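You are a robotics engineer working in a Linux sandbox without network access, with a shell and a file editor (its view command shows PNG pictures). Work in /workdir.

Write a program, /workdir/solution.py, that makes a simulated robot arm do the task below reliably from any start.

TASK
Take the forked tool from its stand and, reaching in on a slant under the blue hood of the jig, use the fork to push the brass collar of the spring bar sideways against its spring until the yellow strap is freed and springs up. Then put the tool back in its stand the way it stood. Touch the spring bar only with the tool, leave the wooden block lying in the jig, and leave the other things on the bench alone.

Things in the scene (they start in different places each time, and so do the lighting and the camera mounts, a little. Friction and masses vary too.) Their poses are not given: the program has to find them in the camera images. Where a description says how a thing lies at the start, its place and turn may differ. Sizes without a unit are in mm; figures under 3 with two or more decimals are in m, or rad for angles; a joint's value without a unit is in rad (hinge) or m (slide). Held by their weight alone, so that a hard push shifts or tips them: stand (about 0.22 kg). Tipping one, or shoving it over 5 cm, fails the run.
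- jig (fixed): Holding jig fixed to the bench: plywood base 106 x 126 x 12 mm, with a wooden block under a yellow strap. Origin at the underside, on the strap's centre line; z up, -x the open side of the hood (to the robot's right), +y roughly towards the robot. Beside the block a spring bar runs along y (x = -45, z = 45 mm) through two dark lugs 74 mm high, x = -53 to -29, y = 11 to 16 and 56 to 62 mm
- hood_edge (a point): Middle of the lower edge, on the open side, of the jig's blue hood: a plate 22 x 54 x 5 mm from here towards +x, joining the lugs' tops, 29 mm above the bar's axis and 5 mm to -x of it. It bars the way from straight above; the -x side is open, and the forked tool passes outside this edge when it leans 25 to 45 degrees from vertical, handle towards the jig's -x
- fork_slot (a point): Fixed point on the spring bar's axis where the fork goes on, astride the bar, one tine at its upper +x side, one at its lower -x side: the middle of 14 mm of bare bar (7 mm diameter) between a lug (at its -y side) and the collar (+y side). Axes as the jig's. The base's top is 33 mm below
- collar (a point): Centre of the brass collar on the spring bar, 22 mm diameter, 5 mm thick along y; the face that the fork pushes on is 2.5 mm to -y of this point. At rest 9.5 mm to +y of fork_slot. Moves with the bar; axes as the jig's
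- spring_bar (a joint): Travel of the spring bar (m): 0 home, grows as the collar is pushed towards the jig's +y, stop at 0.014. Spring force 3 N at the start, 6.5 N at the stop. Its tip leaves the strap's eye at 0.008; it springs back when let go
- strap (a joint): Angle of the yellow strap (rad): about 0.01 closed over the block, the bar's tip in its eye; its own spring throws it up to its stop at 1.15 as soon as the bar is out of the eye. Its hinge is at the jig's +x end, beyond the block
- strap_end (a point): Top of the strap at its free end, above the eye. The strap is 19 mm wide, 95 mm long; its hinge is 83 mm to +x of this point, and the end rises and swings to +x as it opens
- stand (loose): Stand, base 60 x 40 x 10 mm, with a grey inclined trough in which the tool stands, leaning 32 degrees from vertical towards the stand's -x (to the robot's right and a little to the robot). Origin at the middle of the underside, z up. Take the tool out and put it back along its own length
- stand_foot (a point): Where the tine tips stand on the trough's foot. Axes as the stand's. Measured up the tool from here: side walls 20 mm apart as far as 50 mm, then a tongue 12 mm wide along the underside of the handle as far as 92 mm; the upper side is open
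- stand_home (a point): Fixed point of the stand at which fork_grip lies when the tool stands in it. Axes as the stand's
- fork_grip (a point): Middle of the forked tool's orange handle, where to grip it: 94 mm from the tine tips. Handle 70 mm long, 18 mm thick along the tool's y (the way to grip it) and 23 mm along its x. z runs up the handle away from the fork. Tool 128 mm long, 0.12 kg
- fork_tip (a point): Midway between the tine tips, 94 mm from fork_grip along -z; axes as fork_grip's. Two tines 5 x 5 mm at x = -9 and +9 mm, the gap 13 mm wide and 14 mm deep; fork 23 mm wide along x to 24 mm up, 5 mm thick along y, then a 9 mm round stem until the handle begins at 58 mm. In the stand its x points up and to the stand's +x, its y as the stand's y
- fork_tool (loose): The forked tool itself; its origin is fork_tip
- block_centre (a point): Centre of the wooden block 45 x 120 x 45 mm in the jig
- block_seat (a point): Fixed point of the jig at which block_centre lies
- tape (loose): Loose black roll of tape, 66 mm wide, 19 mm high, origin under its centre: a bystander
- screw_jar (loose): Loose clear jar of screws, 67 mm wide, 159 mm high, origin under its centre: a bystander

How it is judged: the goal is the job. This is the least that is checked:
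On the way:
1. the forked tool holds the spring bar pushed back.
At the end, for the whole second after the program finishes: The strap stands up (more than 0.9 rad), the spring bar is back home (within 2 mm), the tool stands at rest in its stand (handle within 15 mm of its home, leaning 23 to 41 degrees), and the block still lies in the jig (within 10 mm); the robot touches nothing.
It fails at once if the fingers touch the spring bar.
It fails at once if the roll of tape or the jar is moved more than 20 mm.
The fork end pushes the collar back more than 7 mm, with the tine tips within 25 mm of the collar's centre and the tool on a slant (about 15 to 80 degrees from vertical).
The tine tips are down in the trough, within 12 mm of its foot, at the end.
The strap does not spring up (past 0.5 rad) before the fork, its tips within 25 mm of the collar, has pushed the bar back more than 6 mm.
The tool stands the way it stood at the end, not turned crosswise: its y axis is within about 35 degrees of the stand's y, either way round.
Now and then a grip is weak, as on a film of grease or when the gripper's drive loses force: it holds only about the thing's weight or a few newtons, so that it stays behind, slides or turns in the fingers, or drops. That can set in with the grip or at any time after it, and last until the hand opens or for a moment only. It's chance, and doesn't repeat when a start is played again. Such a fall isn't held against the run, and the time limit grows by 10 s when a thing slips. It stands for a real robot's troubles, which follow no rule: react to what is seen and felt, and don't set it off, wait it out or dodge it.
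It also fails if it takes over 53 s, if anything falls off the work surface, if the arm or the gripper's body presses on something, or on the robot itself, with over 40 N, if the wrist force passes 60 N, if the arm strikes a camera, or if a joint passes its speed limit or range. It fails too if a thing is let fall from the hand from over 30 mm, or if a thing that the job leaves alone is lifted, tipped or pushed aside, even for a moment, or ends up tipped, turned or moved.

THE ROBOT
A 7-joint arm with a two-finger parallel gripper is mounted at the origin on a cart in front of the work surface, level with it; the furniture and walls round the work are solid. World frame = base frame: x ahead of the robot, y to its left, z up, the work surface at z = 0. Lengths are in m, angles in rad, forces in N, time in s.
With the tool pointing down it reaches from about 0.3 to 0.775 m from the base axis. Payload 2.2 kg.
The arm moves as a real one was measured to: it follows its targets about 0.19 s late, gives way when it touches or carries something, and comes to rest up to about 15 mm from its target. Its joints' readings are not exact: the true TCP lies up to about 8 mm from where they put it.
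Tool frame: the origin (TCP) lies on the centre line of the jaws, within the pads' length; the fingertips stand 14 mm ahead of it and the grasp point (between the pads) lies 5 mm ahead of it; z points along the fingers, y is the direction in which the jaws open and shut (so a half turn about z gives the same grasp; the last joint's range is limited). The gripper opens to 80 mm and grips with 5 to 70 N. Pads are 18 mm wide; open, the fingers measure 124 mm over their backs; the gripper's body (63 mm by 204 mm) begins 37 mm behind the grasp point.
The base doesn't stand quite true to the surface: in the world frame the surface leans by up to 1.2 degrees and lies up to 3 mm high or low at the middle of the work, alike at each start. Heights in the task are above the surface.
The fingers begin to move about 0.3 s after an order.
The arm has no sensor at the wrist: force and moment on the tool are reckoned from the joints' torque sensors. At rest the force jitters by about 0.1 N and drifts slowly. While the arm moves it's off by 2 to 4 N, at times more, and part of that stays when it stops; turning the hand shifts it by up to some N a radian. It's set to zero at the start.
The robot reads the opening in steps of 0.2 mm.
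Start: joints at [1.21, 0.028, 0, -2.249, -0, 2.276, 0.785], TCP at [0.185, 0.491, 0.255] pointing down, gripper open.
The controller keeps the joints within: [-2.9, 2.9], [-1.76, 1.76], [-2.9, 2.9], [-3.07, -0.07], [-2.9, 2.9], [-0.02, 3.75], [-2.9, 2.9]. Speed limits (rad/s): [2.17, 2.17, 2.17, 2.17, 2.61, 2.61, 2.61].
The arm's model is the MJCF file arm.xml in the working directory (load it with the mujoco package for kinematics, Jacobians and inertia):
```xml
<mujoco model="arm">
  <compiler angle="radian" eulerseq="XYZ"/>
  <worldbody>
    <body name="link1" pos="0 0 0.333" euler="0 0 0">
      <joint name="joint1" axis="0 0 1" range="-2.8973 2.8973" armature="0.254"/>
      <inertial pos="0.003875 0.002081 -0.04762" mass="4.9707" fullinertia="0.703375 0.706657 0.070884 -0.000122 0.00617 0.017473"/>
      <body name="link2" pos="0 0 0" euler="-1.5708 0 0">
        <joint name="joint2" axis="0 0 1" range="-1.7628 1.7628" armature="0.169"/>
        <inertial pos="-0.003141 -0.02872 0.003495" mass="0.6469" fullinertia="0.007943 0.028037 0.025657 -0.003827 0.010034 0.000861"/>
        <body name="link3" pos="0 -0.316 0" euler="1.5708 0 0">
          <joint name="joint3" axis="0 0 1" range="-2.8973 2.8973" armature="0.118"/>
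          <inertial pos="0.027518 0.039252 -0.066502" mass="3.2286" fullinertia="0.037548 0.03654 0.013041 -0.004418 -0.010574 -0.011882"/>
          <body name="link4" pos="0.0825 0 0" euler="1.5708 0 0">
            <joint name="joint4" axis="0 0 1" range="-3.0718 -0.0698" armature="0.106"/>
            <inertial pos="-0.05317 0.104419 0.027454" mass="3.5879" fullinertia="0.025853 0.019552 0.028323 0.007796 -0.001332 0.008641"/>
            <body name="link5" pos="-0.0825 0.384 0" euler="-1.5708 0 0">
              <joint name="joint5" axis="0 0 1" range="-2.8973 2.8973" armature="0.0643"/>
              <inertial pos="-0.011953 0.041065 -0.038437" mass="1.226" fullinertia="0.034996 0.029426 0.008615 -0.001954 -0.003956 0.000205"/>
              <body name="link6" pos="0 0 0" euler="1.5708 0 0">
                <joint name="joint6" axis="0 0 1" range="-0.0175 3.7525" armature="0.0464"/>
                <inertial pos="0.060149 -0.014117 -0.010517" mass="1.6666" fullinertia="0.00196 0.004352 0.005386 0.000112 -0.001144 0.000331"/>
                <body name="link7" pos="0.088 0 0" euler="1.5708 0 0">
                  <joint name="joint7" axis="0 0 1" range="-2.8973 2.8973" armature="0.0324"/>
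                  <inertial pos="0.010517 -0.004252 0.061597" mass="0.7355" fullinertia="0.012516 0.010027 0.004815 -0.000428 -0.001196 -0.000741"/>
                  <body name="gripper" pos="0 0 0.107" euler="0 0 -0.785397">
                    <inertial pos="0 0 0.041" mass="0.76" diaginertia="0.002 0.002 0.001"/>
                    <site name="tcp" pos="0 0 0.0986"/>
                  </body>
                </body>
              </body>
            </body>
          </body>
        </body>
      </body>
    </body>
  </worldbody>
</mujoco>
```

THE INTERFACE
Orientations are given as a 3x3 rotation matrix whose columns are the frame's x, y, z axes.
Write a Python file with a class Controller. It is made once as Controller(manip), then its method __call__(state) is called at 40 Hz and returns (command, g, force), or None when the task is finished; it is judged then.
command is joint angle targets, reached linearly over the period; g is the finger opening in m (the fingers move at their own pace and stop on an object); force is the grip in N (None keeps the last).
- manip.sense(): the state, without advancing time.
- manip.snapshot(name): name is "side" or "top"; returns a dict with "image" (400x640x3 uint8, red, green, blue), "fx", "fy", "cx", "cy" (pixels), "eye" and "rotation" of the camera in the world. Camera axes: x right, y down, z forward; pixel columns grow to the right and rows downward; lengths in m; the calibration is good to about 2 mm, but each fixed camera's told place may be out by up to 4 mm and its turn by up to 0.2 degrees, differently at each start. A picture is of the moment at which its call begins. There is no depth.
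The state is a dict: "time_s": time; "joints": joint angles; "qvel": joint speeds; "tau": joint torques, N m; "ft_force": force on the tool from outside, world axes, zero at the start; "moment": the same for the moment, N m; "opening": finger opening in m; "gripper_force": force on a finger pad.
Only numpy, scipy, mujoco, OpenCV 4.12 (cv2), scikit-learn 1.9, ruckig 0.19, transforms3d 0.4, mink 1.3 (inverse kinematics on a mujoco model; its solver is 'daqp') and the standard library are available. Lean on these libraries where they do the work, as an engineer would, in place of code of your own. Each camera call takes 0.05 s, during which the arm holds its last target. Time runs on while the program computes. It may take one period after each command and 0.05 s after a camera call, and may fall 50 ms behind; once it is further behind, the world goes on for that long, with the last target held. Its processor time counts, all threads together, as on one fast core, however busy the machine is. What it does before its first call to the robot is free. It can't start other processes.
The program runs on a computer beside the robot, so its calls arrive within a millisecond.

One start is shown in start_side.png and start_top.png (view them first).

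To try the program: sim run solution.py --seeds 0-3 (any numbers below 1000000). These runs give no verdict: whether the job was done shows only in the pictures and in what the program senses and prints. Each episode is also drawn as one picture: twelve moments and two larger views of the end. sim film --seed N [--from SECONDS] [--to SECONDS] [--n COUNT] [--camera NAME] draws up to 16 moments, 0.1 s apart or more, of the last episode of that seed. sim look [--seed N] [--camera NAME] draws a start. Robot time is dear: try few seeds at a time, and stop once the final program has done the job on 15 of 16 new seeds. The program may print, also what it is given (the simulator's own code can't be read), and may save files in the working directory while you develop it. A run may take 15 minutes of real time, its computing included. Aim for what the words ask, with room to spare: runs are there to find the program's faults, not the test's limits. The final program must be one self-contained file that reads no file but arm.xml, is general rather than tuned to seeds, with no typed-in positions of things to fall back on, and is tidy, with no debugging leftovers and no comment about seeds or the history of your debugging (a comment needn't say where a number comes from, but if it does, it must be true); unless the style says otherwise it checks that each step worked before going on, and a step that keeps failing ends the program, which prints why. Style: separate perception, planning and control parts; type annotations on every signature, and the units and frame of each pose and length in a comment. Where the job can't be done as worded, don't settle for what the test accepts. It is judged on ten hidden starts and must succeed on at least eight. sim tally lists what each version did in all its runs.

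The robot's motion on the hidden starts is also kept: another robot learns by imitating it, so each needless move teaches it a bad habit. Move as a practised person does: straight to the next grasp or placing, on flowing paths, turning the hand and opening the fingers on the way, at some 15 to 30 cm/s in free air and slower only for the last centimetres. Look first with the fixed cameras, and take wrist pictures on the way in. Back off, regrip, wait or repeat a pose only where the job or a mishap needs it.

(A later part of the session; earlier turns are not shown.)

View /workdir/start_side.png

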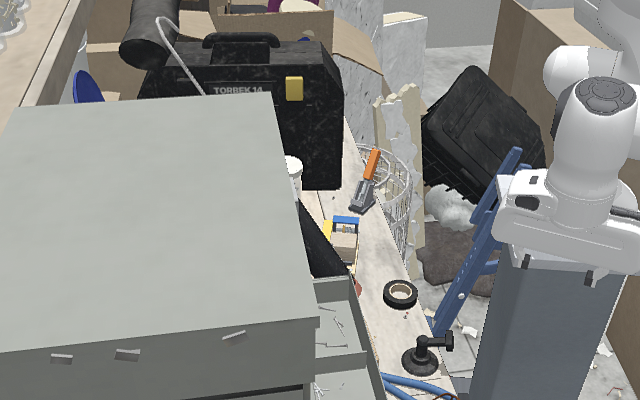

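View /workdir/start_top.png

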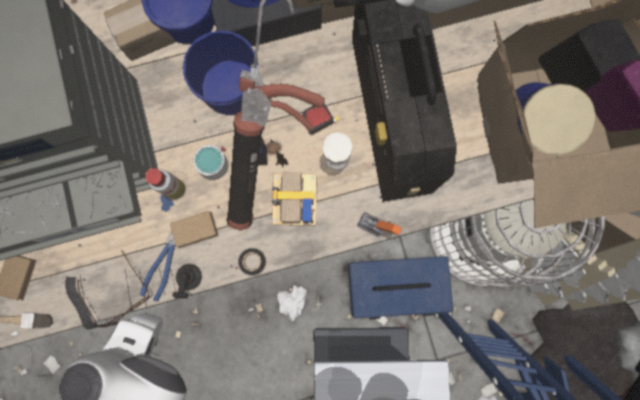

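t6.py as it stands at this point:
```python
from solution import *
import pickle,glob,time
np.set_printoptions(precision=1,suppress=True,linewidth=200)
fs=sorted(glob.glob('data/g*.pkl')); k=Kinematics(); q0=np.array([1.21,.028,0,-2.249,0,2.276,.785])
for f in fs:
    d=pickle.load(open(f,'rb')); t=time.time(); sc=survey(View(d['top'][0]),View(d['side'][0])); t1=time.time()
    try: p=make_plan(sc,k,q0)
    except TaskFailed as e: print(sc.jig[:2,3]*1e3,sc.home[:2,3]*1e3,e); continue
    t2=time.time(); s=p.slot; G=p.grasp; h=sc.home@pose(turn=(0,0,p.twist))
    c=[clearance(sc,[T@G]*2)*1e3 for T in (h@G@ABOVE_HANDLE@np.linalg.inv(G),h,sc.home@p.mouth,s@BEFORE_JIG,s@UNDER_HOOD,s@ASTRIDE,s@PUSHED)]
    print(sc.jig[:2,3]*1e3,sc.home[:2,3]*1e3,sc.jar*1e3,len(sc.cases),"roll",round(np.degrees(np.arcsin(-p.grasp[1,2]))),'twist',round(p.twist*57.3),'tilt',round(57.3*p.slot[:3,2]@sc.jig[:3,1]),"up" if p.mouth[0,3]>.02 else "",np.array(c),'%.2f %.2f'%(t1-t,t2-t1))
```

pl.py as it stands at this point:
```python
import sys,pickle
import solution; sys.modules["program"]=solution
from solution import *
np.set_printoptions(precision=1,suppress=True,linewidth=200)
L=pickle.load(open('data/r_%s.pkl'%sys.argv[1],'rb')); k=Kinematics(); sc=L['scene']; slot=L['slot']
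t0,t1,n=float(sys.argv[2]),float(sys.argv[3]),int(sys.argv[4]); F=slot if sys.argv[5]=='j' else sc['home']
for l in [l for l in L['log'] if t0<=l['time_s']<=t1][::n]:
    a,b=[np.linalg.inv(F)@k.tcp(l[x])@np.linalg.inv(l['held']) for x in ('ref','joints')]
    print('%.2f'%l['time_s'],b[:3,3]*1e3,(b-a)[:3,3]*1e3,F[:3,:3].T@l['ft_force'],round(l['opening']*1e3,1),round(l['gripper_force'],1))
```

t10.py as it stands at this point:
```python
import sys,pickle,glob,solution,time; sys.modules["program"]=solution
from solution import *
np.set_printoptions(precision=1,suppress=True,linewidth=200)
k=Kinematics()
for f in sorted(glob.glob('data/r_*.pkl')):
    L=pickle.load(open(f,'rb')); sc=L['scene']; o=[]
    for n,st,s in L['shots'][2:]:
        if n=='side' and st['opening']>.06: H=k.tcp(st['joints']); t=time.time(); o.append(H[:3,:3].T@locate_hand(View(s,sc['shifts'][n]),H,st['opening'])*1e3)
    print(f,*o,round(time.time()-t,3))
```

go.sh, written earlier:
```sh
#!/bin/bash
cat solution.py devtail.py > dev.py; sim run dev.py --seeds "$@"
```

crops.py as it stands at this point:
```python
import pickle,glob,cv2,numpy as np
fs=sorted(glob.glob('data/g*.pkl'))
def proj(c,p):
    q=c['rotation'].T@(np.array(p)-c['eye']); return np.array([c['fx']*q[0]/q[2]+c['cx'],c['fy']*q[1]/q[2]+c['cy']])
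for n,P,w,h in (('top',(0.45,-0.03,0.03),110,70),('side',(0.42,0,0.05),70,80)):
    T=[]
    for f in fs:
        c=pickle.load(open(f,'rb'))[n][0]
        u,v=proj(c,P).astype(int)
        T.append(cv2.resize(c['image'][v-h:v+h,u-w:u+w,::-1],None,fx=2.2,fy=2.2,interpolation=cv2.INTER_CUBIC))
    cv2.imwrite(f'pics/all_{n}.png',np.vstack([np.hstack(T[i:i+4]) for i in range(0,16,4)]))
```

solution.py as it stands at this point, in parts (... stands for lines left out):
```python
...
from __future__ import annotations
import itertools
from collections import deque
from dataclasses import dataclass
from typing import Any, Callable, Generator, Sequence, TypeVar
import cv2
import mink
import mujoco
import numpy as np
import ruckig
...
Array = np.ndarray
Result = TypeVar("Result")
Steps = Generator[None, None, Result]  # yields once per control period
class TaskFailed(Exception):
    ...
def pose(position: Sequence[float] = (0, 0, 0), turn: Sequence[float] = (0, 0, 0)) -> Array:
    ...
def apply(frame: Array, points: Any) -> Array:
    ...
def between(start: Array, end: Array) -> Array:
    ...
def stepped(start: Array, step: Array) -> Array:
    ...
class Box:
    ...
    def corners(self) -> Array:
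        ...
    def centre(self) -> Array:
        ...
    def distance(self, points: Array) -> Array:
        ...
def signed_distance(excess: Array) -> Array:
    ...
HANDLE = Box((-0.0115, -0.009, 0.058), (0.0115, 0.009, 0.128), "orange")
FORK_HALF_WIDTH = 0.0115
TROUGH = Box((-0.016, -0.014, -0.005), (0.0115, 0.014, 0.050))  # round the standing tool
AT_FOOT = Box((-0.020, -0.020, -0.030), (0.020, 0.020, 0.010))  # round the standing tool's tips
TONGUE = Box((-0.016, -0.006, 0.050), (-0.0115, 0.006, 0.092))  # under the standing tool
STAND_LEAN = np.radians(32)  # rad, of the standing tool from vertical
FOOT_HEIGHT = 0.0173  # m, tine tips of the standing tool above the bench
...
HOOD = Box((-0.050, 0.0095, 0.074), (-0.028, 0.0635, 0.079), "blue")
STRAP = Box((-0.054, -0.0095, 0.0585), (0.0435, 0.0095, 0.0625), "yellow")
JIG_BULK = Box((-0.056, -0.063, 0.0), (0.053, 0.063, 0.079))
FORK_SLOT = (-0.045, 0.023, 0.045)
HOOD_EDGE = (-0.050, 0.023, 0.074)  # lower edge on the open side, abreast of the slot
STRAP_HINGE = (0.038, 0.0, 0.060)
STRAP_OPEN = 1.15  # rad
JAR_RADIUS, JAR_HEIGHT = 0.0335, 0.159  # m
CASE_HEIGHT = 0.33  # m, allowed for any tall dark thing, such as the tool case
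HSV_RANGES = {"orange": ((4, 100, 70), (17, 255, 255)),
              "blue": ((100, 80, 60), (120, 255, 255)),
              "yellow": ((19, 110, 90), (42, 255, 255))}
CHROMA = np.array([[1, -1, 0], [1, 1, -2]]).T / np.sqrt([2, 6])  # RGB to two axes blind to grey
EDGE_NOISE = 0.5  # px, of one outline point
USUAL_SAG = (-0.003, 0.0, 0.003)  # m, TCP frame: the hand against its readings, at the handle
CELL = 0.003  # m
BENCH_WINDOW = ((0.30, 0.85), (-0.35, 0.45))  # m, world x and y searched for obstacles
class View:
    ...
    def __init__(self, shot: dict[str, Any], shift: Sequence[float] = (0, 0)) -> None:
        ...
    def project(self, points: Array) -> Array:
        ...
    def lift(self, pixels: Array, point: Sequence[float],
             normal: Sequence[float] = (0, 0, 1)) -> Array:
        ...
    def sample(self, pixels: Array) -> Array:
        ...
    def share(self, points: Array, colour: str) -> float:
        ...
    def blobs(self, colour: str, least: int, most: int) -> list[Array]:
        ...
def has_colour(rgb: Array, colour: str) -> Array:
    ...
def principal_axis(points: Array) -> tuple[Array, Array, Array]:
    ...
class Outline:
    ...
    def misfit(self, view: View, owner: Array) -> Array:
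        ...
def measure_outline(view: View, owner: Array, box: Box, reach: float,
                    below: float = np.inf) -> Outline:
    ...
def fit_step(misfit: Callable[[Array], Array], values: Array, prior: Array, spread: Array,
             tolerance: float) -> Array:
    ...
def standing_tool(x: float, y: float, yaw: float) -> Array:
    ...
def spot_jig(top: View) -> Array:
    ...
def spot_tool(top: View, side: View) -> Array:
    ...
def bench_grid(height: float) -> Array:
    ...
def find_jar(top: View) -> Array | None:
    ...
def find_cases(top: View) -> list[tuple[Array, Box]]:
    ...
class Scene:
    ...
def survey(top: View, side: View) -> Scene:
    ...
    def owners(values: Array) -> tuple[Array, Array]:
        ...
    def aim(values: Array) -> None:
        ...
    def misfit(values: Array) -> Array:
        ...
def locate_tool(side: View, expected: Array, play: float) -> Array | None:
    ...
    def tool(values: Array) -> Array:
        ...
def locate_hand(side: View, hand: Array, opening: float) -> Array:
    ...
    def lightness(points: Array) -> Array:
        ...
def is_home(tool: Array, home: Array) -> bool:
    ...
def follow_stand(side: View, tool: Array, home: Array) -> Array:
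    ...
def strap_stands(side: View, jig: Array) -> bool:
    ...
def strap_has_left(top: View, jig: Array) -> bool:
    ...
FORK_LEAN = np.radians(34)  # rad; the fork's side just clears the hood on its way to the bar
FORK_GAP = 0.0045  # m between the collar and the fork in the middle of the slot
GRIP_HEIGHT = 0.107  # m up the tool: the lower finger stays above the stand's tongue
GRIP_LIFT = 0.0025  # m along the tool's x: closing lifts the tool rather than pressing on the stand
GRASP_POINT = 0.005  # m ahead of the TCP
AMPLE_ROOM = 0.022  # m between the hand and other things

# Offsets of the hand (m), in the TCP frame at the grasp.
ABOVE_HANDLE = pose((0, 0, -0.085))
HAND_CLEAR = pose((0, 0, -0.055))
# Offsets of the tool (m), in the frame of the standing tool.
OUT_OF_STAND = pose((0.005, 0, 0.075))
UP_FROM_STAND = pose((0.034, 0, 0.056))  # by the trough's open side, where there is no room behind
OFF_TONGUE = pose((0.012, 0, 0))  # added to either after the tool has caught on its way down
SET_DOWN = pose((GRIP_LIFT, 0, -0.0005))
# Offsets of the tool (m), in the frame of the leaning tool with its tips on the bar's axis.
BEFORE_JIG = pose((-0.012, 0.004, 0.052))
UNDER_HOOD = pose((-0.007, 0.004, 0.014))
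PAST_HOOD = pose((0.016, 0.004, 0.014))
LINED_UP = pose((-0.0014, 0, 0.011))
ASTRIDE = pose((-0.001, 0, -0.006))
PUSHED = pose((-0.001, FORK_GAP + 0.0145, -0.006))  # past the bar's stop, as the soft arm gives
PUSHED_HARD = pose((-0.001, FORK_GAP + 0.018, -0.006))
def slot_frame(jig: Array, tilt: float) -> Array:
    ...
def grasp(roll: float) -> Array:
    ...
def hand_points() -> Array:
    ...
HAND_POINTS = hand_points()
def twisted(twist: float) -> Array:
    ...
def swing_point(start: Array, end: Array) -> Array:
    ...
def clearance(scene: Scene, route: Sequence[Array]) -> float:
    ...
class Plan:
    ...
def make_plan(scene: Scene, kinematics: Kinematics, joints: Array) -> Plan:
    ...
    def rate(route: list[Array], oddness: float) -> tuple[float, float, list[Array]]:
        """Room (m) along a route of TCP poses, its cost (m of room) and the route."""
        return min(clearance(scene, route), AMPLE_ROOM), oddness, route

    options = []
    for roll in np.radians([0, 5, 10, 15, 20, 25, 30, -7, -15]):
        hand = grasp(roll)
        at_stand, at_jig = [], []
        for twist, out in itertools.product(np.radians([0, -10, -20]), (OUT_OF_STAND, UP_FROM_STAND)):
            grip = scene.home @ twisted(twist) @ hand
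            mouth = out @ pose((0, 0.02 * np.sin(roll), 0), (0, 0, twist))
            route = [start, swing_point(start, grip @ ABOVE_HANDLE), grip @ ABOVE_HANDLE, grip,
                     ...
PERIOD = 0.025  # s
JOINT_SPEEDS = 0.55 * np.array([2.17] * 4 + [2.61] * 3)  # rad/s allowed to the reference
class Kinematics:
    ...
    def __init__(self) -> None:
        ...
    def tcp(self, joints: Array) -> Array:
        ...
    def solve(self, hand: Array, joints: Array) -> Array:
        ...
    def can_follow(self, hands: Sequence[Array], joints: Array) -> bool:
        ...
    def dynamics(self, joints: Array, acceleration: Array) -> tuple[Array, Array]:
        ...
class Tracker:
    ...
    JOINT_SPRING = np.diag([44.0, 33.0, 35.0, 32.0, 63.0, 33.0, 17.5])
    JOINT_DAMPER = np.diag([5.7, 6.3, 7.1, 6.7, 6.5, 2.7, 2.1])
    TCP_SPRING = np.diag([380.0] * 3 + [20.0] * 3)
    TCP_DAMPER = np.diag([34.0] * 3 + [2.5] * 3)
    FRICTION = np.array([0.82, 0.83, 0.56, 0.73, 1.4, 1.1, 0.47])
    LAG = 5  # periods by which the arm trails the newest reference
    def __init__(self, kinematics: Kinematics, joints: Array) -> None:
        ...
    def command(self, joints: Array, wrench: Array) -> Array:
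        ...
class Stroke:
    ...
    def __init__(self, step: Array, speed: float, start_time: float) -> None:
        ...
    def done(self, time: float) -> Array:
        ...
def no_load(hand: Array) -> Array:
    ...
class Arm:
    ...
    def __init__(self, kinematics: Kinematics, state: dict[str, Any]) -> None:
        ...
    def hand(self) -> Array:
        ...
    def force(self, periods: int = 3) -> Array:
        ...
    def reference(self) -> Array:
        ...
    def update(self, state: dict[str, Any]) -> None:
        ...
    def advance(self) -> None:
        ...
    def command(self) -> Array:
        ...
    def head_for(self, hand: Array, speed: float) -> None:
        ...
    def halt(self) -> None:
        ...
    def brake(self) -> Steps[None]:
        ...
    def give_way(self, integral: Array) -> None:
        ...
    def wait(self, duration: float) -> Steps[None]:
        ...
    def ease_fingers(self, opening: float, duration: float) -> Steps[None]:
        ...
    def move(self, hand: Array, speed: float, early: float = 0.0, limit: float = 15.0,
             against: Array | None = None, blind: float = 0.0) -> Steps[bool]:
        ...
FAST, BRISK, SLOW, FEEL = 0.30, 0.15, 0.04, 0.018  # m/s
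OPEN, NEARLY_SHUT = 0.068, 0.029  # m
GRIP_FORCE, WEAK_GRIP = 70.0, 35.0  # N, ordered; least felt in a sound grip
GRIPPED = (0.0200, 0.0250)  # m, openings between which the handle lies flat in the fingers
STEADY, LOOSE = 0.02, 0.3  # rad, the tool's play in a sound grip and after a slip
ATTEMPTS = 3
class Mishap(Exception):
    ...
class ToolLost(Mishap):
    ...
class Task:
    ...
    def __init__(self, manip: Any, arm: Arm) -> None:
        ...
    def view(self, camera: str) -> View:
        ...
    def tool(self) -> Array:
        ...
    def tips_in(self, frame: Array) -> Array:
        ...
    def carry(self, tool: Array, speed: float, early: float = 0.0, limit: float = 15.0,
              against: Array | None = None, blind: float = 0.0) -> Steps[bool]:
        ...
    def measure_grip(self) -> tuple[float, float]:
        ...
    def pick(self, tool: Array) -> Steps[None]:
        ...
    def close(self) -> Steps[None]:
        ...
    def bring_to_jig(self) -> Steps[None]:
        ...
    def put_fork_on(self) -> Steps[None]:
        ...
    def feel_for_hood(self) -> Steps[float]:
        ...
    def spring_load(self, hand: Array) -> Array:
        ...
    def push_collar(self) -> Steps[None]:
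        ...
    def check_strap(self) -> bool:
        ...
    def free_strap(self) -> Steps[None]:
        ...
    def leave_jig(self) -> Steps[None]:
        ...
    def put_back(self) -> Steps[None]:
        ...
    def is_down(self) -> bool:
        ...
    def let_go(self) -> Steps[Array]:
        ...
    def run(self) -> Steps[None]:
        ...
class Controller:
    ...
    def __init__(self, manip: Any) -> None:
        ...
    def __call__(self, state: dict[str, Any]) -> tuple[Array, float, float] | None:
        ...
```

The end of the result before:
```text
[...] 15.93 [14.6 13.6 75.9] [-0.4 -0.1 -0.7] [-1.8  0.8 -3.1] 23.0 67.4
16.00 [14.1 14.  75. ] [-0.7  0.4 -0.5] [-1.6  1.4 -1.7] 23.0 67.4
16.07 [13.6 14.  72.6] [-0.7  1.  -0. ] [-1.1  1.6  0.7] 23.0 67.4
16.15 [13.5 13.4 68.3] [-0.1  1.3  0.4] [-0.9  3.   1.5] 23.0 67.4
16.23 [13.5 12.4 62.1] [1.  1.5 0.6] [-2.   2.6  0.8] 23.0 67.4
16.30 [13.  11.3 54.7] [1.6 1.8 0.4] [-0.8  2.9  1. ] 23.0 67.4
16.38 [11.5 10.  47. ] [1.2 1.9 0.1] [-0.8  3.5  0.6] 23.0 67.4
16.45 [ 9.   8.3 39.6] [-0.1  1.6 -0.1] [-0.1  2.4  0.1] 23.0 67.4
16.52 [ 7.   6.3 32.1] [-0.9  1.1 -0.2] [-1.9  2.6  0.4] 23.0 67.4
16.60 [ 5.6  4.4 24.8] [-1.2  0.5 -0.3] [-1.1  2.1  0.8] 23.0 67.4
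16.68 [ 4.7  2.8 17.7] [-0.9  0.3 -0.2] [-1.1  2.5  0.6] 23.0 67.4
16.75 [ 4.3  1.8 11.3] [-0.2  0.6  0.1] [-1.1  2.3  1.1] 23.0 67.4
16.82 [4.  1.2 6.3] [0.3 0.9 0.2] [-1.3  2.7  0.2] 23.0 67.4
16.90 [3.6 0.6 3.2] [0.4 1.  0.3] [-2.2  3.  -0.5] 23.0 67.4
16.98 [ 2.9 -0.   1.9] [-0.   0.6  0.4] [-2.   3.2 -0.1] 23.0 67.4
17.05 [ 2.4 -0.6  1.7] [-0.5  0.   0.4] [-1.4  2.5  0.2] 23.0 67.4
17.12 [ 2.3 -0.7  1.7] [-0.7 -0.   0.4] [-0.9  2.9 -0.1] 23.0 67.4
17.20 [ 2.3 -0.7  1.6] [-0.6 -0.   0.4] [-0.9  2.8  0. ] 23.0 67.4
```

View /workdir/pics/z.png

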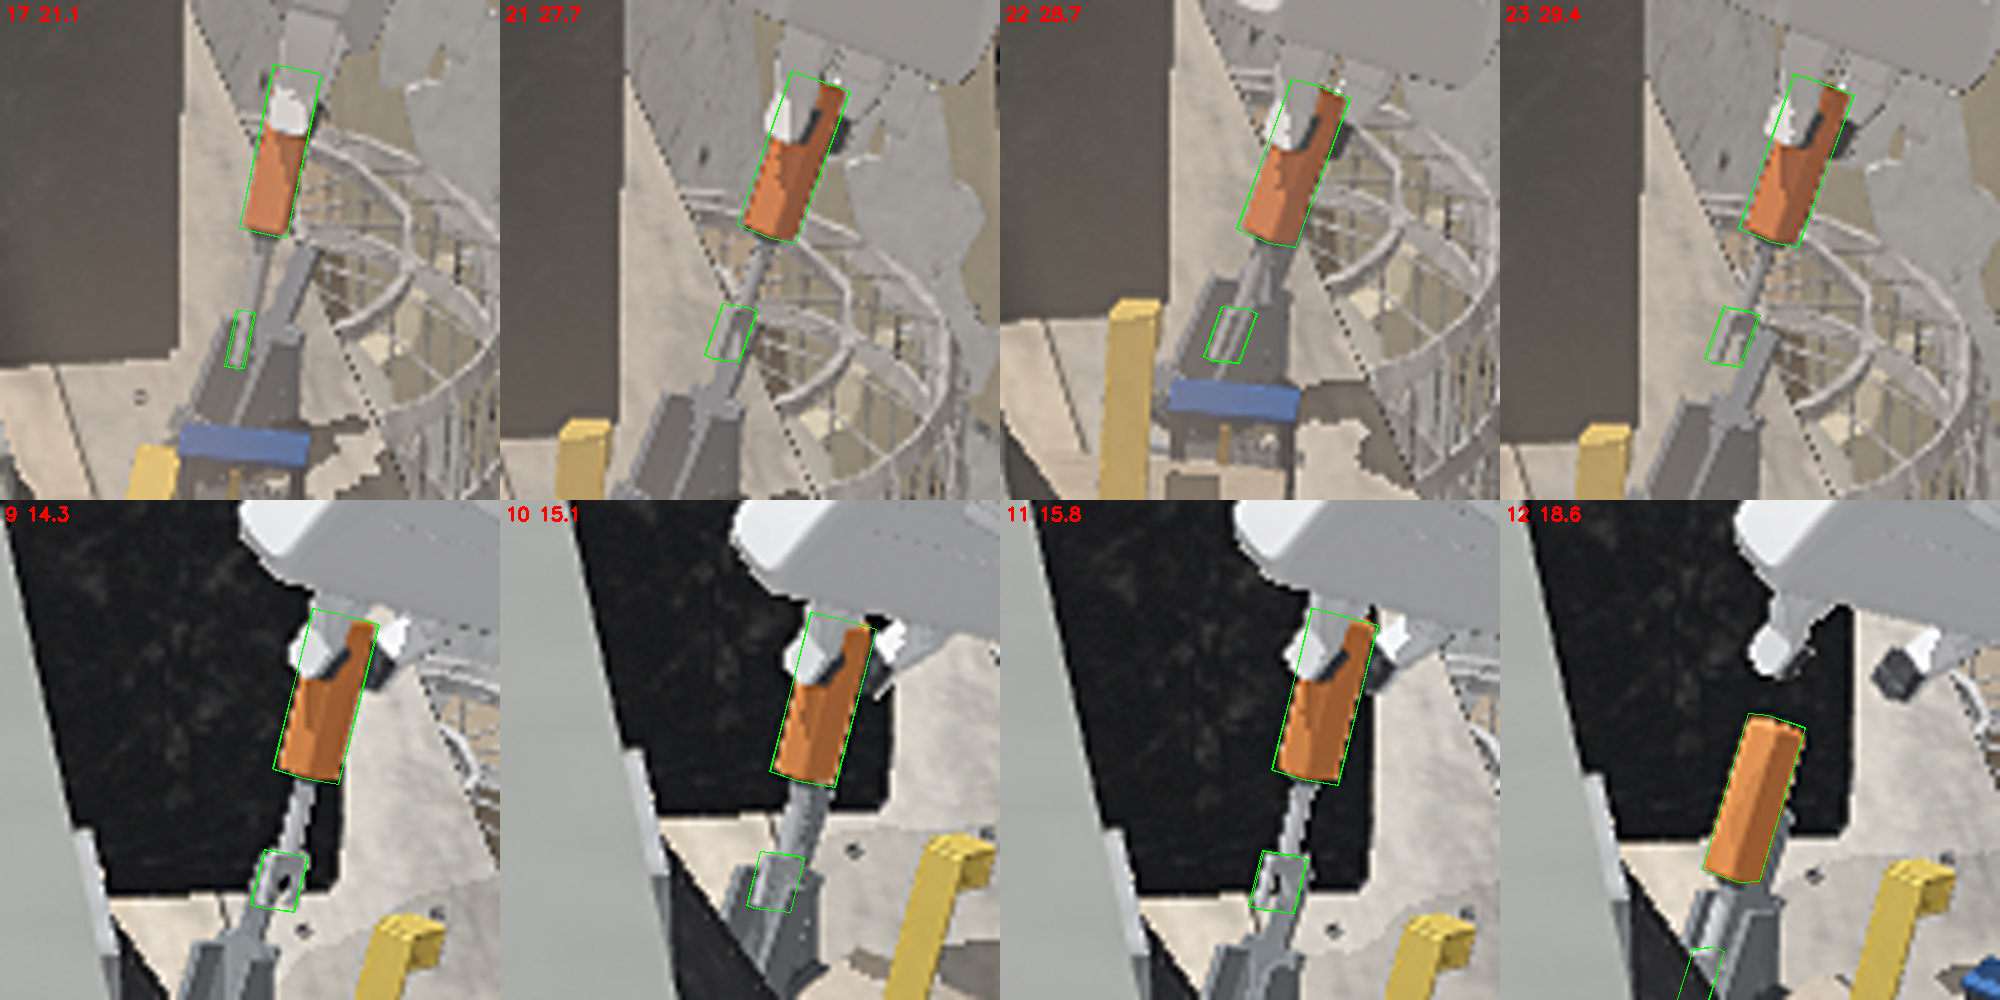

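```bash
cd /workdir && python t6.py > a.txt; python - <<'E'
s=open('solution.py').read()
def rep(a,b):
    global s
    assert s.count(a)==1,(s.count(a),a)
    s=s.replace(a,b)
rep("OUT_OF_STAND = pose((0.005, 0, 0.075))","OUT_OF_STAND = pose((0.010, 0, 0.075))  # rising a little, so that the handle clears the tongue")
rep("            mouth = out @ pose((0, 0.02 * np.sin(roll), 0), (0, 0, twist))\n","            aside = 0.015 * np.sin(roll) + 0.008 * np.sin(twist)  # m; the tines stay off the walls\n            mouth = out @ pose((0, aside, 0), (0, 0, twist))\n")
open('solution.py','w').write(s)
E
python t6.py > b.txt; grep -v "twist 0" a.txt; echo; grep -v "twist 0" b.txt; grep -c roll b.txt; awk '{print}' b.txt | grep -E "roll (10|15|20|25|30)"
```

```text
[483.7 216.5] [583.4 115.1] [651. 196.] 1 roll 25 twist -20 tilt 0 up [ 23.6   5.9  13.3 133.8 105.2  89.6  91.9] 0.15 0.27
[492.5 189. ] [596.   98.7] [633. 181.] 1 roll 20 twist -20 tilt 0  [ 17.9   5.   -0.  101.1 101.4  92.8  92.6] 0.21 0.48
[494.2 191.3] [580.7 121. ] [639. 187.] 1 roll 25 twist -20 tilt -5  [ 33.1  15.5   7.6 134.4 106.   92.7  93.8] 0.23 0.29
[491.1 179.4] [593.1 100. ] [633. 190.] 1 roll 15 twist -10 tilt 0  [21.7  8.   6.  70.8 71.6 69.7 88.2] 0.16 0.32
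[573.9 201.1] [479.5 -34.9] no grasp keeps the hand clear of the things on the bench

[483.7 216.5] [583.4 115.1] [651. 196.] 1 roll 25 twist -20 tilt 0 up [ 23.6   5.9   9.6 133.8 105.2  89.6  91.9] 0.19 0.26
[494.2 191.3] [580.7 121. ] [639. 187.] 1 roll 25 twist -20 tilt -5 up [ 33.1  15.5  18.6 134.4 106.   92.7  93.8] 0.19 0.28
[573.9 201.1] [479.5 -34.9] no grasp keeps the hand clear of the things on the bench
40
[565.3 202.7] [529.4 100. ] [657.  82.] 1 roll 10 twist 0 tilt 0  [50.3 33.5 38.  31.3 35.6 35.6 39.2] 0.23 0.19
[597.5 188.3] [480.4  70.5] [570.  79.] 1 roll 15 twist 0 tilt 5  [91.8 52.4 71.6 58.  24.6 14.7 17.3] 0.22 0.16
[483.7 216.5] [583.4 115.1] [651. 196.] 1 roll 25 twist -20 tilt 0 up [ 23.6   5.9   9.6 133.8 105.2  89.6  91.9] 0.19 0.26
[521.6 163. ] [511.1  30.6] [636. 103.] 1 roll 10 twist 0 tilt 0  [46.3 22.3 31.8 76.8 57.  39.3 54.3] 0.23 0.18
[527.5 226.1] [544.4 106.6] [651. 109.] 1 roll 15 twist 0 tilt 0  [45.6 21.5 27.5 57.5 61.6 44.4 55.8] 0.17 0.18
[492.5 189. ] [596.   98.7] [633. 181.] 1 roll 25 twist 0 tilt 0  [ 28.9  -0.6   0.3 105.1 104.   89.6  90.6] 0.22 0.48
[494.2 191.3] [580.7 121. ] [639. 187.] 1 roll 25 twist -20 tilt -5 up [ 33.1  15.5  18.6 134.4 106.   92.7  93.8] 0.19 0.28
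[546.7  95.7] [479.8 -40.9] [639. 205.] 1 roll 10 twist 0 tilt 5  [84.9 44.4 67.2 63.6 39.7 22.6 37.6] 0.16 0.10
[491.1 179.4] [593.1 100. ] [633. 190.] 1 roll 20 twist 0 tilt 0  [32.6  5.5  9.  74.8 75.3 73.2 91.8] 0.16 0.34
```

```bash
cd /workdir && ./go.sh 27,28,35 | grep -v drawn
```

```text
seed 27: stopped at 4.52 s: the arm or the gripper's body pressed on something with over 40 N (arm wrist1 on tool_case_c18) (4.52 s, 0.21 s of it while the program computed)
  peaks (forces smoothed over 0.04 s; joint_speed as a share of its limit): {'wrist_N': 4.7, 'joint_speed': 0.62}
  printed:
    0.00 492_188 home [596.   98.6  17.5]
    0.00 roll 25 twist 0 tilt 0
    3.53 hand [-5.5  0.   1. ]
seed 28: ran (20.06 s, 0.16 s of it while the program computed)
  peaks (forces smoothed over 0.04 s; joint_speed as a share of its limit): {'wrist_N': 5.9, 'joint_speed': 0.62}
  printed:
    0.00 494_191 home [580.8 120.9  17.2]
    0.00 roll 25 twist -20 tilt -5
    3.01 hand [-8.8  0.   4.4]
    6.23 wide 3 [-0.   1.1  1.4  5.6 -0.   0. ]
    8.03 contact [-3.8 -2.3 -3.9]
    8.18 hood x err 1.6
    8.18 look 4 [-0.  -1.9  0.9 -0.4 -0.   0. ]
    12.16 look 8 [ 0.  -1.9  0.1 -0.5 -0.   0. ]
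    14.33 wide 9 [ 0.   6.9 -2.8  1.4 -0.   0. ]
    14.33 look 9 [ 0.   5.7 -2.7  0.5 -0.   0. ]
    14.98 contact [-3.2 -1.   2.8]
    15.13 look 10 [-0.  -0.9  0.5  0.1 -0.  -0. ]
    15.78 look 11 [ 0.   2.4 -0.3  0.5  0.   0. ]
    18.61 wide 12 [ 0.  -9.1 -2.4 -4.2  0.   0. ]
    18.61 end held [-0.  10.7 -7.7  5.7  0.  -0. ]
    strap True False
seed 35: ran (19.02 s, 0.28 s of it while the program computed)
  peaks (forces smoothed over 0.04 s; joint_speed as a share of its limit): {'wrist_N': 7.41, 'joint_speed': 0.61}
  printed:
    0.00 491_179 home [593.1 100.   17.7]
    0.00 roll 20 twist 0 tilt 0
    3.48 hand [-6.7  0.   1.3]
    6.50 wide 3 [ 0.  -8.8 -2.2 -1.6 -0.  -0. ]
    6.50 look 3 [ 0.  -7.7 -2.2 -0.8 -0.  -0. ]
    8.10 contact [-3.6 -2.9 -6.5]
    8.25 hood x err -0.1
    8.25 look 4 [ 0.  -1.1 -0.2 -0.9  0.  -0. ]
    11.40 look 6 [ 0.  -0.9  0.2 -0.2  0.   0. ]
    13.32 wide 7 [-0.   5.   0.1  1.5  0.  -0. ]
    13.32 look 7 [-0.   3.7  0.1  0.5  0.  -0. ]
    13.97 contact [-5.1  0.1  3.1]
    14.12 look 8 [ 0.   0.6  0.6  0.7 -0.  -0. ]
    14.75 look 9 [-0.   1.5 -0.2  0.5  0.   0. ]
    17.57 end held [ 0.   1.9 -5.2 -0.2  0.   0. ]
    strap True True
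3 run
```

```bash
cd /workdir && python pl.py 491_179 13.3 14.3 2 h; python pl.py 491_179 4.4 5.6 3 h; cat > ov.py <<'E'
import sys,pickle
import solution; sys.modules["program"]=solution
from solution import *
R=[]
for tag,idx in (('491_179',(1,7,8,9)),('494_191',(1,9,10,11))):
    L=pickle.load(open('data/r_%s.pkl'%tag,'rb')); sc=L['scene']; I=[]
    S=L['shots']; home=survey(View(S[0][2]),View(S[1][2])).home
    for i in idx:
        n,st,s=S[i]; v=View(s,sc['shifts'][n]); w=25;K=10; u0,v0=(v.project(apply(home,(0,0,.06)))-w).astype(int)
        im=cv2.resize(v.rgb[v0:v0+2*w,u0:u0+2*w,::-1],None,fx=K,fy=K,interpolation=cv2.INTER_CUBIC); im=np.clip(im*1.3,0,255).astype(np.uint8)
        def dr(T,P,c): cv2.polylines(im,[((v.project(apply(T,P))-[u0,v0]+.5)*K-.5).astype(np.int32)],False,c,1)
        dr(home,[(.0115,-.01,.05),(-.0115,-.01,.05),(-.0115,.01,.05),(.0115,.01,.05)],(0,0,255))
        for j,e,r,_ in L['ev']:
            if j==i and r is not None: T=r
        if i>1: dr(T,[(.0115,0,0),(.0115,0,.024),(-.0115,0,.024),(-.0115,0,0)],(0,255,0))
        I.append(im)
    R.append(np.hstack(I))
cv2.imwrite('pics/z.png',np.vstack(R))
E
python ov.py; ls pics/film_*_27.png
```

View /workdir/pics/z.png

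```text
13.30 [ 6.9 11.  76.4] [-0.1  2.  -0.2] [-3.3  3.2 -1.2] 22.8 67.9
13.40 [ 8.6 10.1 75.5] [-0.2  1.8 -0.4] [-3.6  3.7 -2.5] 22.8 67.9
13.45 [ 8.9  9.2 75.5] [-0.   1.4 -0.2] [-2.7  4.1 -2.4] 22.8 67.9
13.50 [ 9.1  8.7 75.6] [0.2 1.  0. ] [-3.   3.9 -1.4] 22.8 67.9
13.55 [ 9.1  8.6 75.2] [0.2 1.  0.1] [-3.   3.8 -1.1] 22.8 67.9
13.60 [ 8.8  8.4 73.9] [-0.   0.9  0.2] [-2.7  4.7 -1.6] 22.8 67.9
13.65 [ 8.2  8.1 71.7] [-0.3  0.9  0.2] [-2.2  4.2 -0.4] 22.8 67.9
13.70 [ 7.6  7.6 68.7] [-0.7  0.7  0.1] [-2.2  2.8 -0.1] 22.8 67.9
13.75 [ 6.9  6.9 64.9] [-1.   0.5  0.2] [-2.2  3.5  0.3] 22.8 67.9
13.80 [ 6.3  6.2 60.4] [-1.1  0.3  0.2] [-2.5  3.8 -0.1] 22.8 67.9
13.85 [ 6.1  5.7 55.5] [-0.9  0.4  0.1] [-2.3  3.3  1. ] 22.8 67.9
13.90 [ 5.9  5.2 50.4] [-0.6  0.4  0. ] [-2.   3.2 -0.8] 22.8 67.9
13.95 [ 6.1  4.  46.2] [ 0.1 -0.2  0.8] [-1.8  3.6  0.4] 22.8 67.9
14.00 [ 8.1  2.1 43. ] [ 2.6 -1.5  2.5] [-1.9  2.7 -0.3] 22.8 68.0
14.05 [ 9.8  0.5 39.7] [ 4.8 -2.5  4.2] [-1.8  3.1 -0.4] 22.8 67.9
14.10 [ 9.   1.  37.8] [ 4.3 -1.7  4.7] [-2.5  4.7  0.7] 22.8 67.9
14.20 [ 5.5  3.6 35. ] [0.8 0.3 1.3] [-0.9  2.8 -1.4] 22.8 67.8
14.25 [ 3.8  4.3 33.2] [-1.   1.1 -0.5] [-0.1  2.2 -1.7] 22.8 67.7
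14.30 [ 3.   4.5 32.2] [-1.8  1.2 -1.8] [-2.2  3.  -2.9] 22.8 67.9
4.40 [ 4.   2.4 -0.1] [ 2.5  3.6 -0.7] [-2.6  3.9  1.1] 31.1 0.3
4.47 [ 4.1  2.4 -0.1] [ 2.6  3.6 -0.7] [-2.7  4.1  1.3] 28.5 0.3
4.55 [ 4.1  2.4 -0.1] [ 2.6  3.5 -0.7] [-2.6  4.1  1.2] 26.7 0.3
4.62 [ 4.   2.4 -0. ] [ 2.6  3.5 -0.7] [-2.8  4.4  1.4] 25.2 0.3
4.70 [ 4.   2.5 -0.1] [ 2.5  3.6 -0.7] [-2.5  3.6  0.1] 23.9 11.0
4.78 [ 4.   2.5 -0.1] [ 2.5  3.6 -0.7] [-3.1  3.4  0.4] 23.1 54.3
4.85 [ 3.9  2.4 -0.1] [ 2.5  3.5 -0.7] [-3.1  3.6  0.7] 23.0 67.6
4.92 [ 3.9  2.4 -0.1] [ 2.4  3.5 -0.7] [-2.9  3.6  0.8] 23.0 67.6
5.00 [ 3.9  2.4 -0.1] [ 2.4  3.5 -0.9] [-3.1  3.5  0.2] 23.0 67.6
5.08 [3.  2.3 0.4] [ 1.3  3.3 -1.8] [-1.1  3.4 -0.5] 23.0 67.6
5.15 [0.4 1.7 2.2] [-1.5  2.5 -3.4] [-0.8  5.4 -3. ] 23.0 67.5
5.22 [-1.1 -0.2  7. ] [-3.7  0.2 -4.6] [-1.   3.8 -5. ] 23.0 67.5
5.30 [-1.7 -3.9 16.4] [-5.2 -4.1 -3.7] [-1.6  3.8 -4.4] 23.0 67.6
5.38 [-1.5 -6.7 28.8] [-6.  -7.6 -1.6] [-2.4  3.1 -3.9] 23.0 67.6
5.45 [ 0.2 -6.5 41.7] [-5.4 -8.2  0.1] [-2.8  2.1 -2.3] 23.0 67.6
5.53 [ 2.9 -4.6 53.4] [-3.7 -7.   1.1] [-2.3  3.2 -3.2] 23.0 67.6
5.60 [ 5.3 -1.9 62.8] [-2.3 -5.   1.1] [-1.9  2.5 -1.9] 23.0 67.6
pics/film_103_27.png
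```

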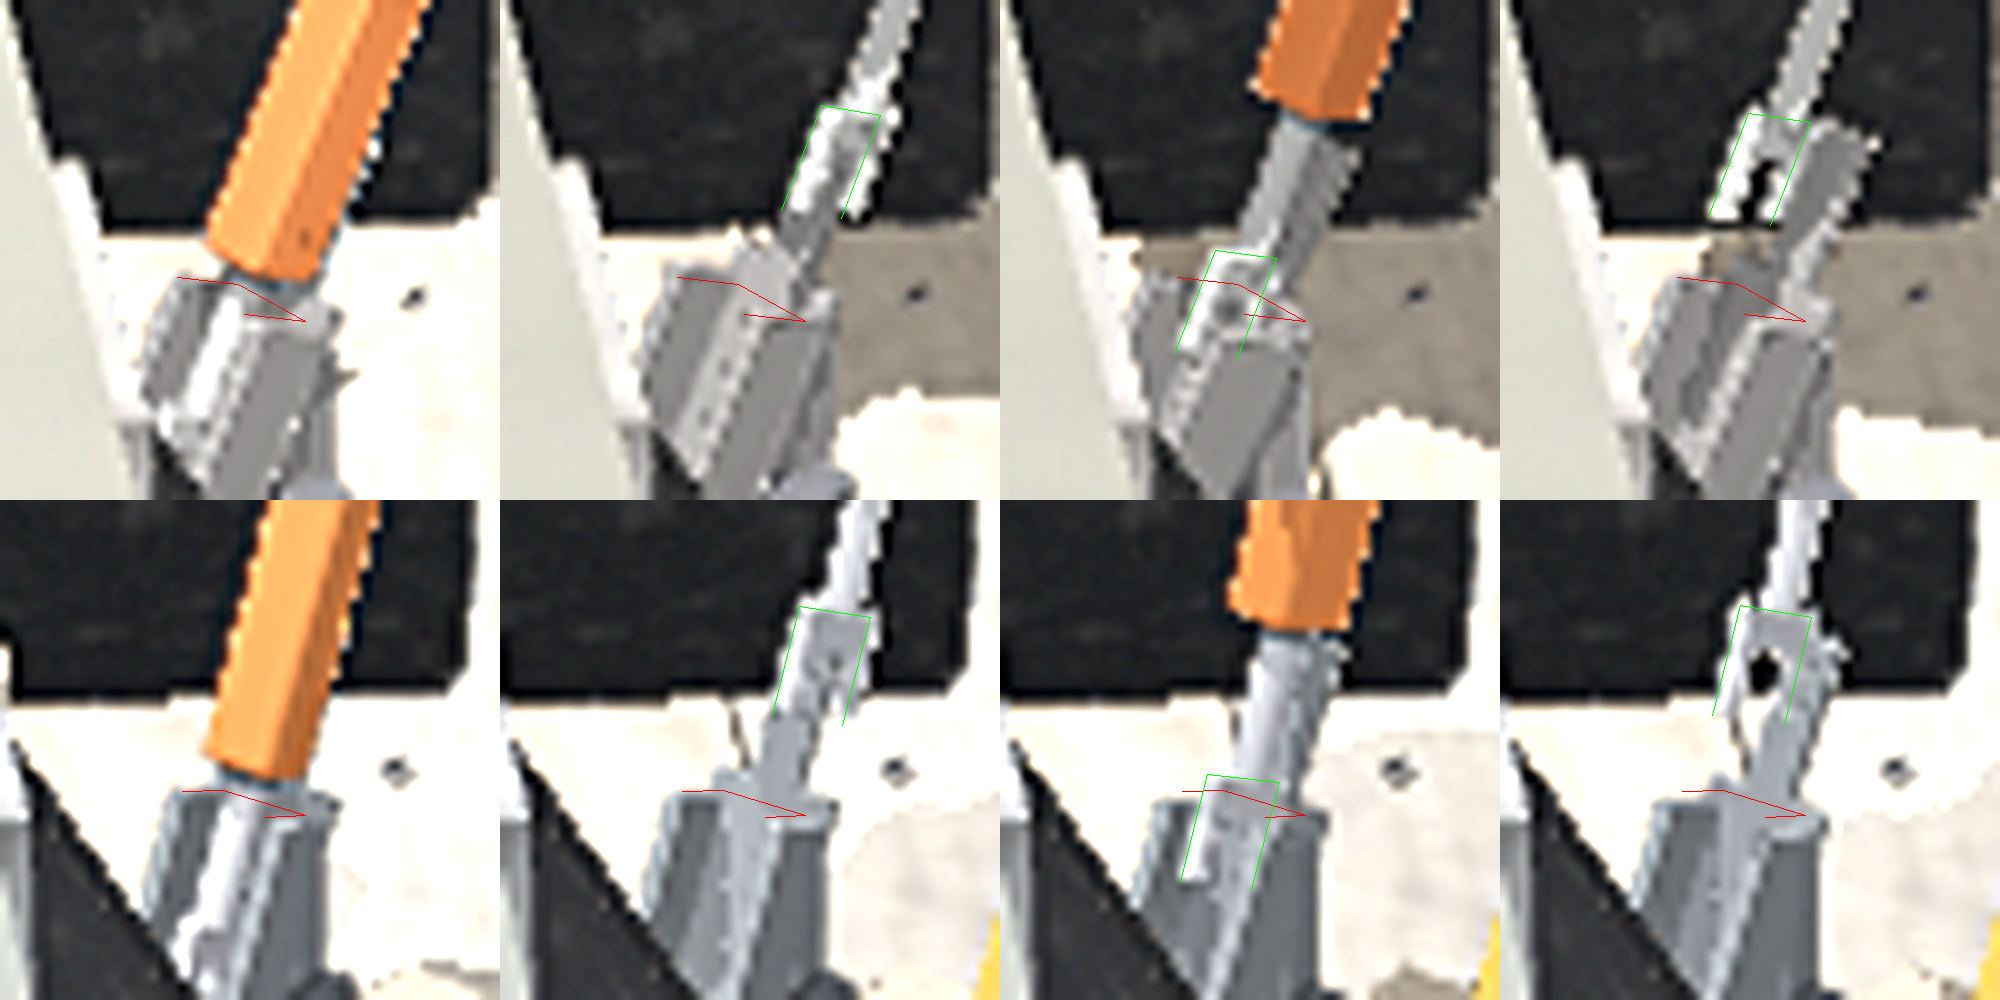

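View /workdir/pics/film_103_27.png

```bash
cd /workdir && cat > t10.py <<'E'
from solution import *
import pickle,glob
np.set_printoptions(precision=0,suppress=True,linewidth=200)
fs=sorted(glob.glob('data/g*.pkl')); k=Kinematics(); q0=np.array([1.21,.028,0,-2.249,0,2.276,.785])
for i in (11,26,28,34,12,14,0,6,2):
    d=pickle.load(open(fs[i],'rb')); sc=survey(View(d['top'][0]),View(d['side'][0])); p=make_plan(sc,k,q0)
    g=sc.home@twisted(p.twist)@p.grasp; H=[k.tcp(q0),swing_point(k.tcp(q0),g@ABOVE_HANDLE),g@ABOVE_HANDLE,g,sc.home@p.mouth@p.grasp]; q=q0
    print(i,sc.home[:2,3]*1e3)
    for n,(a,b) in enumerate(zip(H,H[1:])):
        for s in np.linspace(0,1,12): q=k.solve(stepped(a,s*between(a,b)),q)
        if n>=2:
            k.tcp(q); W=k.data.xpos[5]; ax=k.data.xmat[6].reshape(3,3)[:,2]; F,B=sc.cases[0]
            P=np.array([W,W+.08*ax,W-.08*ax,k.data.xpos[7],k.tcp(q)[:3,3]-.1*k.tcp(q)[:3,2]]); Q=P.copy(); Q[:,2]=.1
            print('  ',np.degrees(q),[np.r_[x,h]*1e3 for x,h in zip(B.distance(apply(np.linalg.inv(F),Q)),P[:,2])])
E
python t10.py | sed 's/array//g'
```

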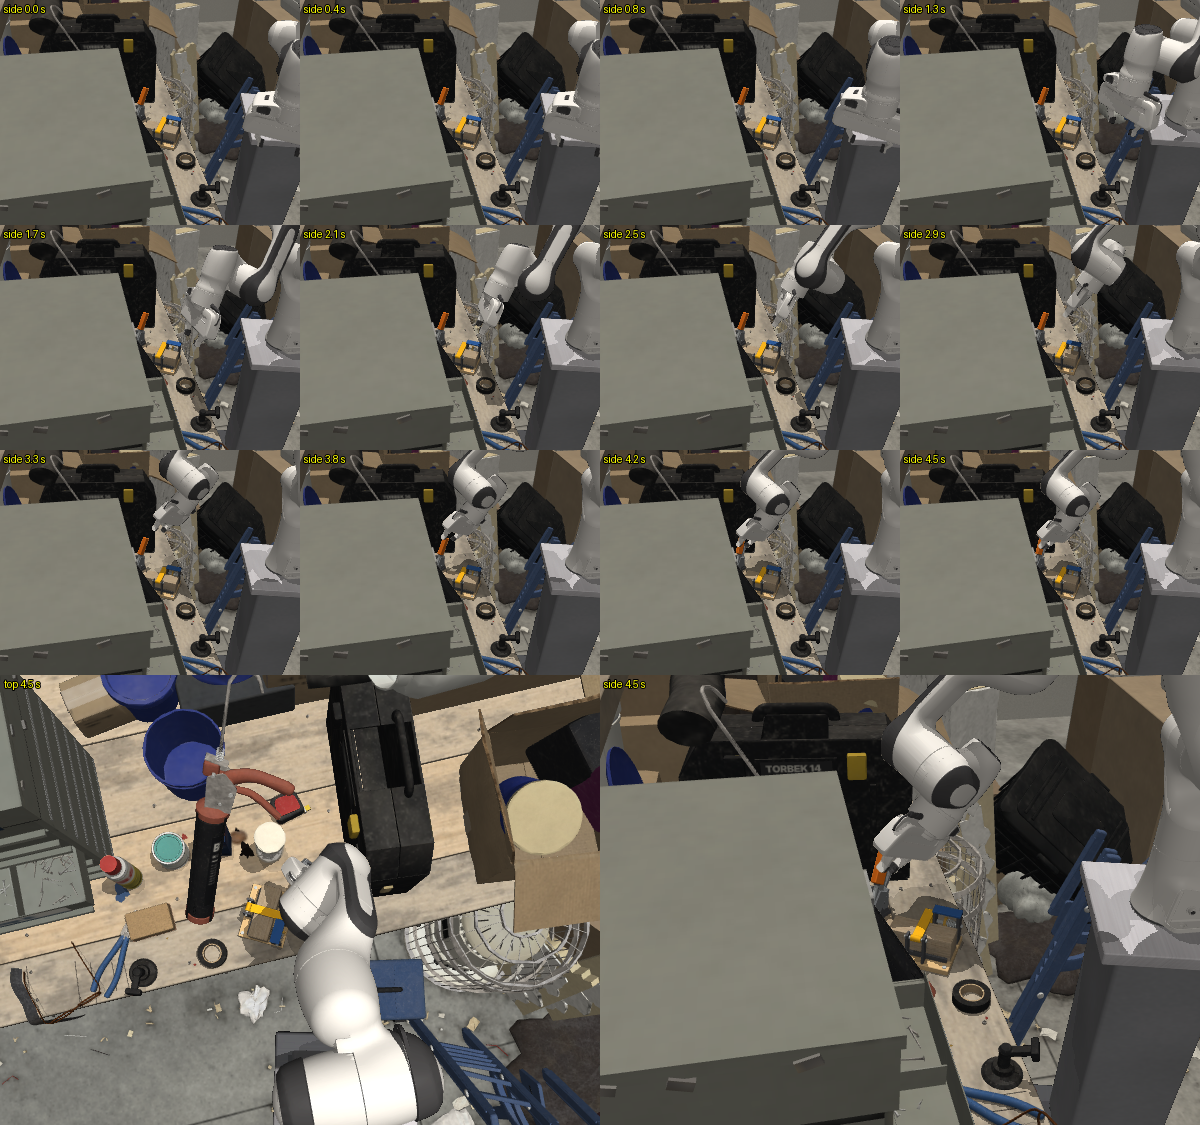

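```text
11 [583. 115.]
   [  13.   23.   -0. -125.  108.  176.   -1.] [([135., 308.]), ([187., 268.]), ([104., 348.]), ([ 78., 289.]), ([ 51., 200.])]
   [  14.   12.   -0. -135.   81.  176.   26.] [([159., 350.]), ([196., 306.]), ([147., 393.]), ([ 87., 352.]), ([ 55., 264.])]
26 [596.  99.]
   [   8.   23.   -0. -124.  143.  171.  -49.] [([ 99., 319.]), ([174., 292.]), ([ 25., 346.]), ([102., 269.]), ([ 52., 190.])]
   [   9.   10.    0. -133.  123.  174.  -29.] [([127., 374.]), ([196., 333.]), ([ 59., 415.]), ([123., 338.]), ([ 59., 258.])]
28 [581. 121.]
   [  14.   23.   -0. -125.  112.  177.   -4.] [([142., 309.]), ([197., 270.]), ([107., 349.]), ([ 88., 288.]), ([ 60., 199.])]
   [  15.   12.   -0. -135.   84.  178.   25.] [([169., 350.]), ([206., 306.]), ([154., 393.]), ([ 96., 351.]), ([ 65., 263.])]
34 [593. 100.]
   [  10.   22.   -0. -124.  137.  174.  -37.] [([111., 319.]), ([184., 289.]), ([ 43., 349.]), ([102., 276.]), ([ 57., 192.])]
   [  11.    9.    0. -135.  114.  176.  -14.] [([143., 371.]), ([208., 328.]), ([ 82., 414.]), ([123., 344.]), ([ 65., 261.])]
12 [511.  31.]
   [  -2.   11.    0. -143.   92.  158.  -11.] [([151., 315.]), ([223., 281.]), ([ 80., 350.]), ([153., 285.]), ([103., 197.])]
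   [  -7.   -2.   -0. -150.   72.  155.    5.] [([194., 372.]), ([263., 331.]), ([126., 413.]), ([175., 354.]), ([125., 266.])]
14 [544. 107.]
   [   9.   16.    0. -136.  106.  164.  -18.] [([139., 313.]), ([207., 277.]), ([ 76., 349.]), ([117., 281.]), ([ 71., 195.])]
   [   6.    2.   -0. -145.   86.  163.   -0.] [([168., 368.]), ([230., 325.]), ([111., 412.]), ([139., 349.]), ([ 85., 264.])]
0 [529. 100.]
   [   8.   14.    0. -139.  100.  163.  -10.] [([148., 313.]), ([216., 277.]), ([ 87., 348.]), ([123., 283.]), ([ 80., 195.])]
   [   5.   -0.   -0. -148.   80.  161.    9.] [([180., 368.]), ([242., 326.]), ([125., 410.]), ([146., 352.]), ([ 96., 264.])]
6 [492. -56.]
   [ -19.   13.    0. -140.   59.  142.    1.] [([172., 318.]), ([245., 287.]), ([ 99., 349.]), ([149., 287.]), ([116., 197.])]
   [ -24.    3.   -0. -141.   48.  135.    9.] [([202., 382.]), ([271., 347.]), ([132., 417.]), ([170., 356.]), ([135., 266.])]
2 [493. -60.]
   [ -18.   12.    0. -142.   64.  146.    3.] [([177., 318.]), ([251., 286.]), ([104., 350.]), ([162., 288.]), ([124., 198.])]
   [ -23.    0.   -0. -145.   52.  139.   13.] [([212., 381.]), ([282., 345.]), ([142., 417.]), ([184., 357.]), ([145., 267.])]
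```

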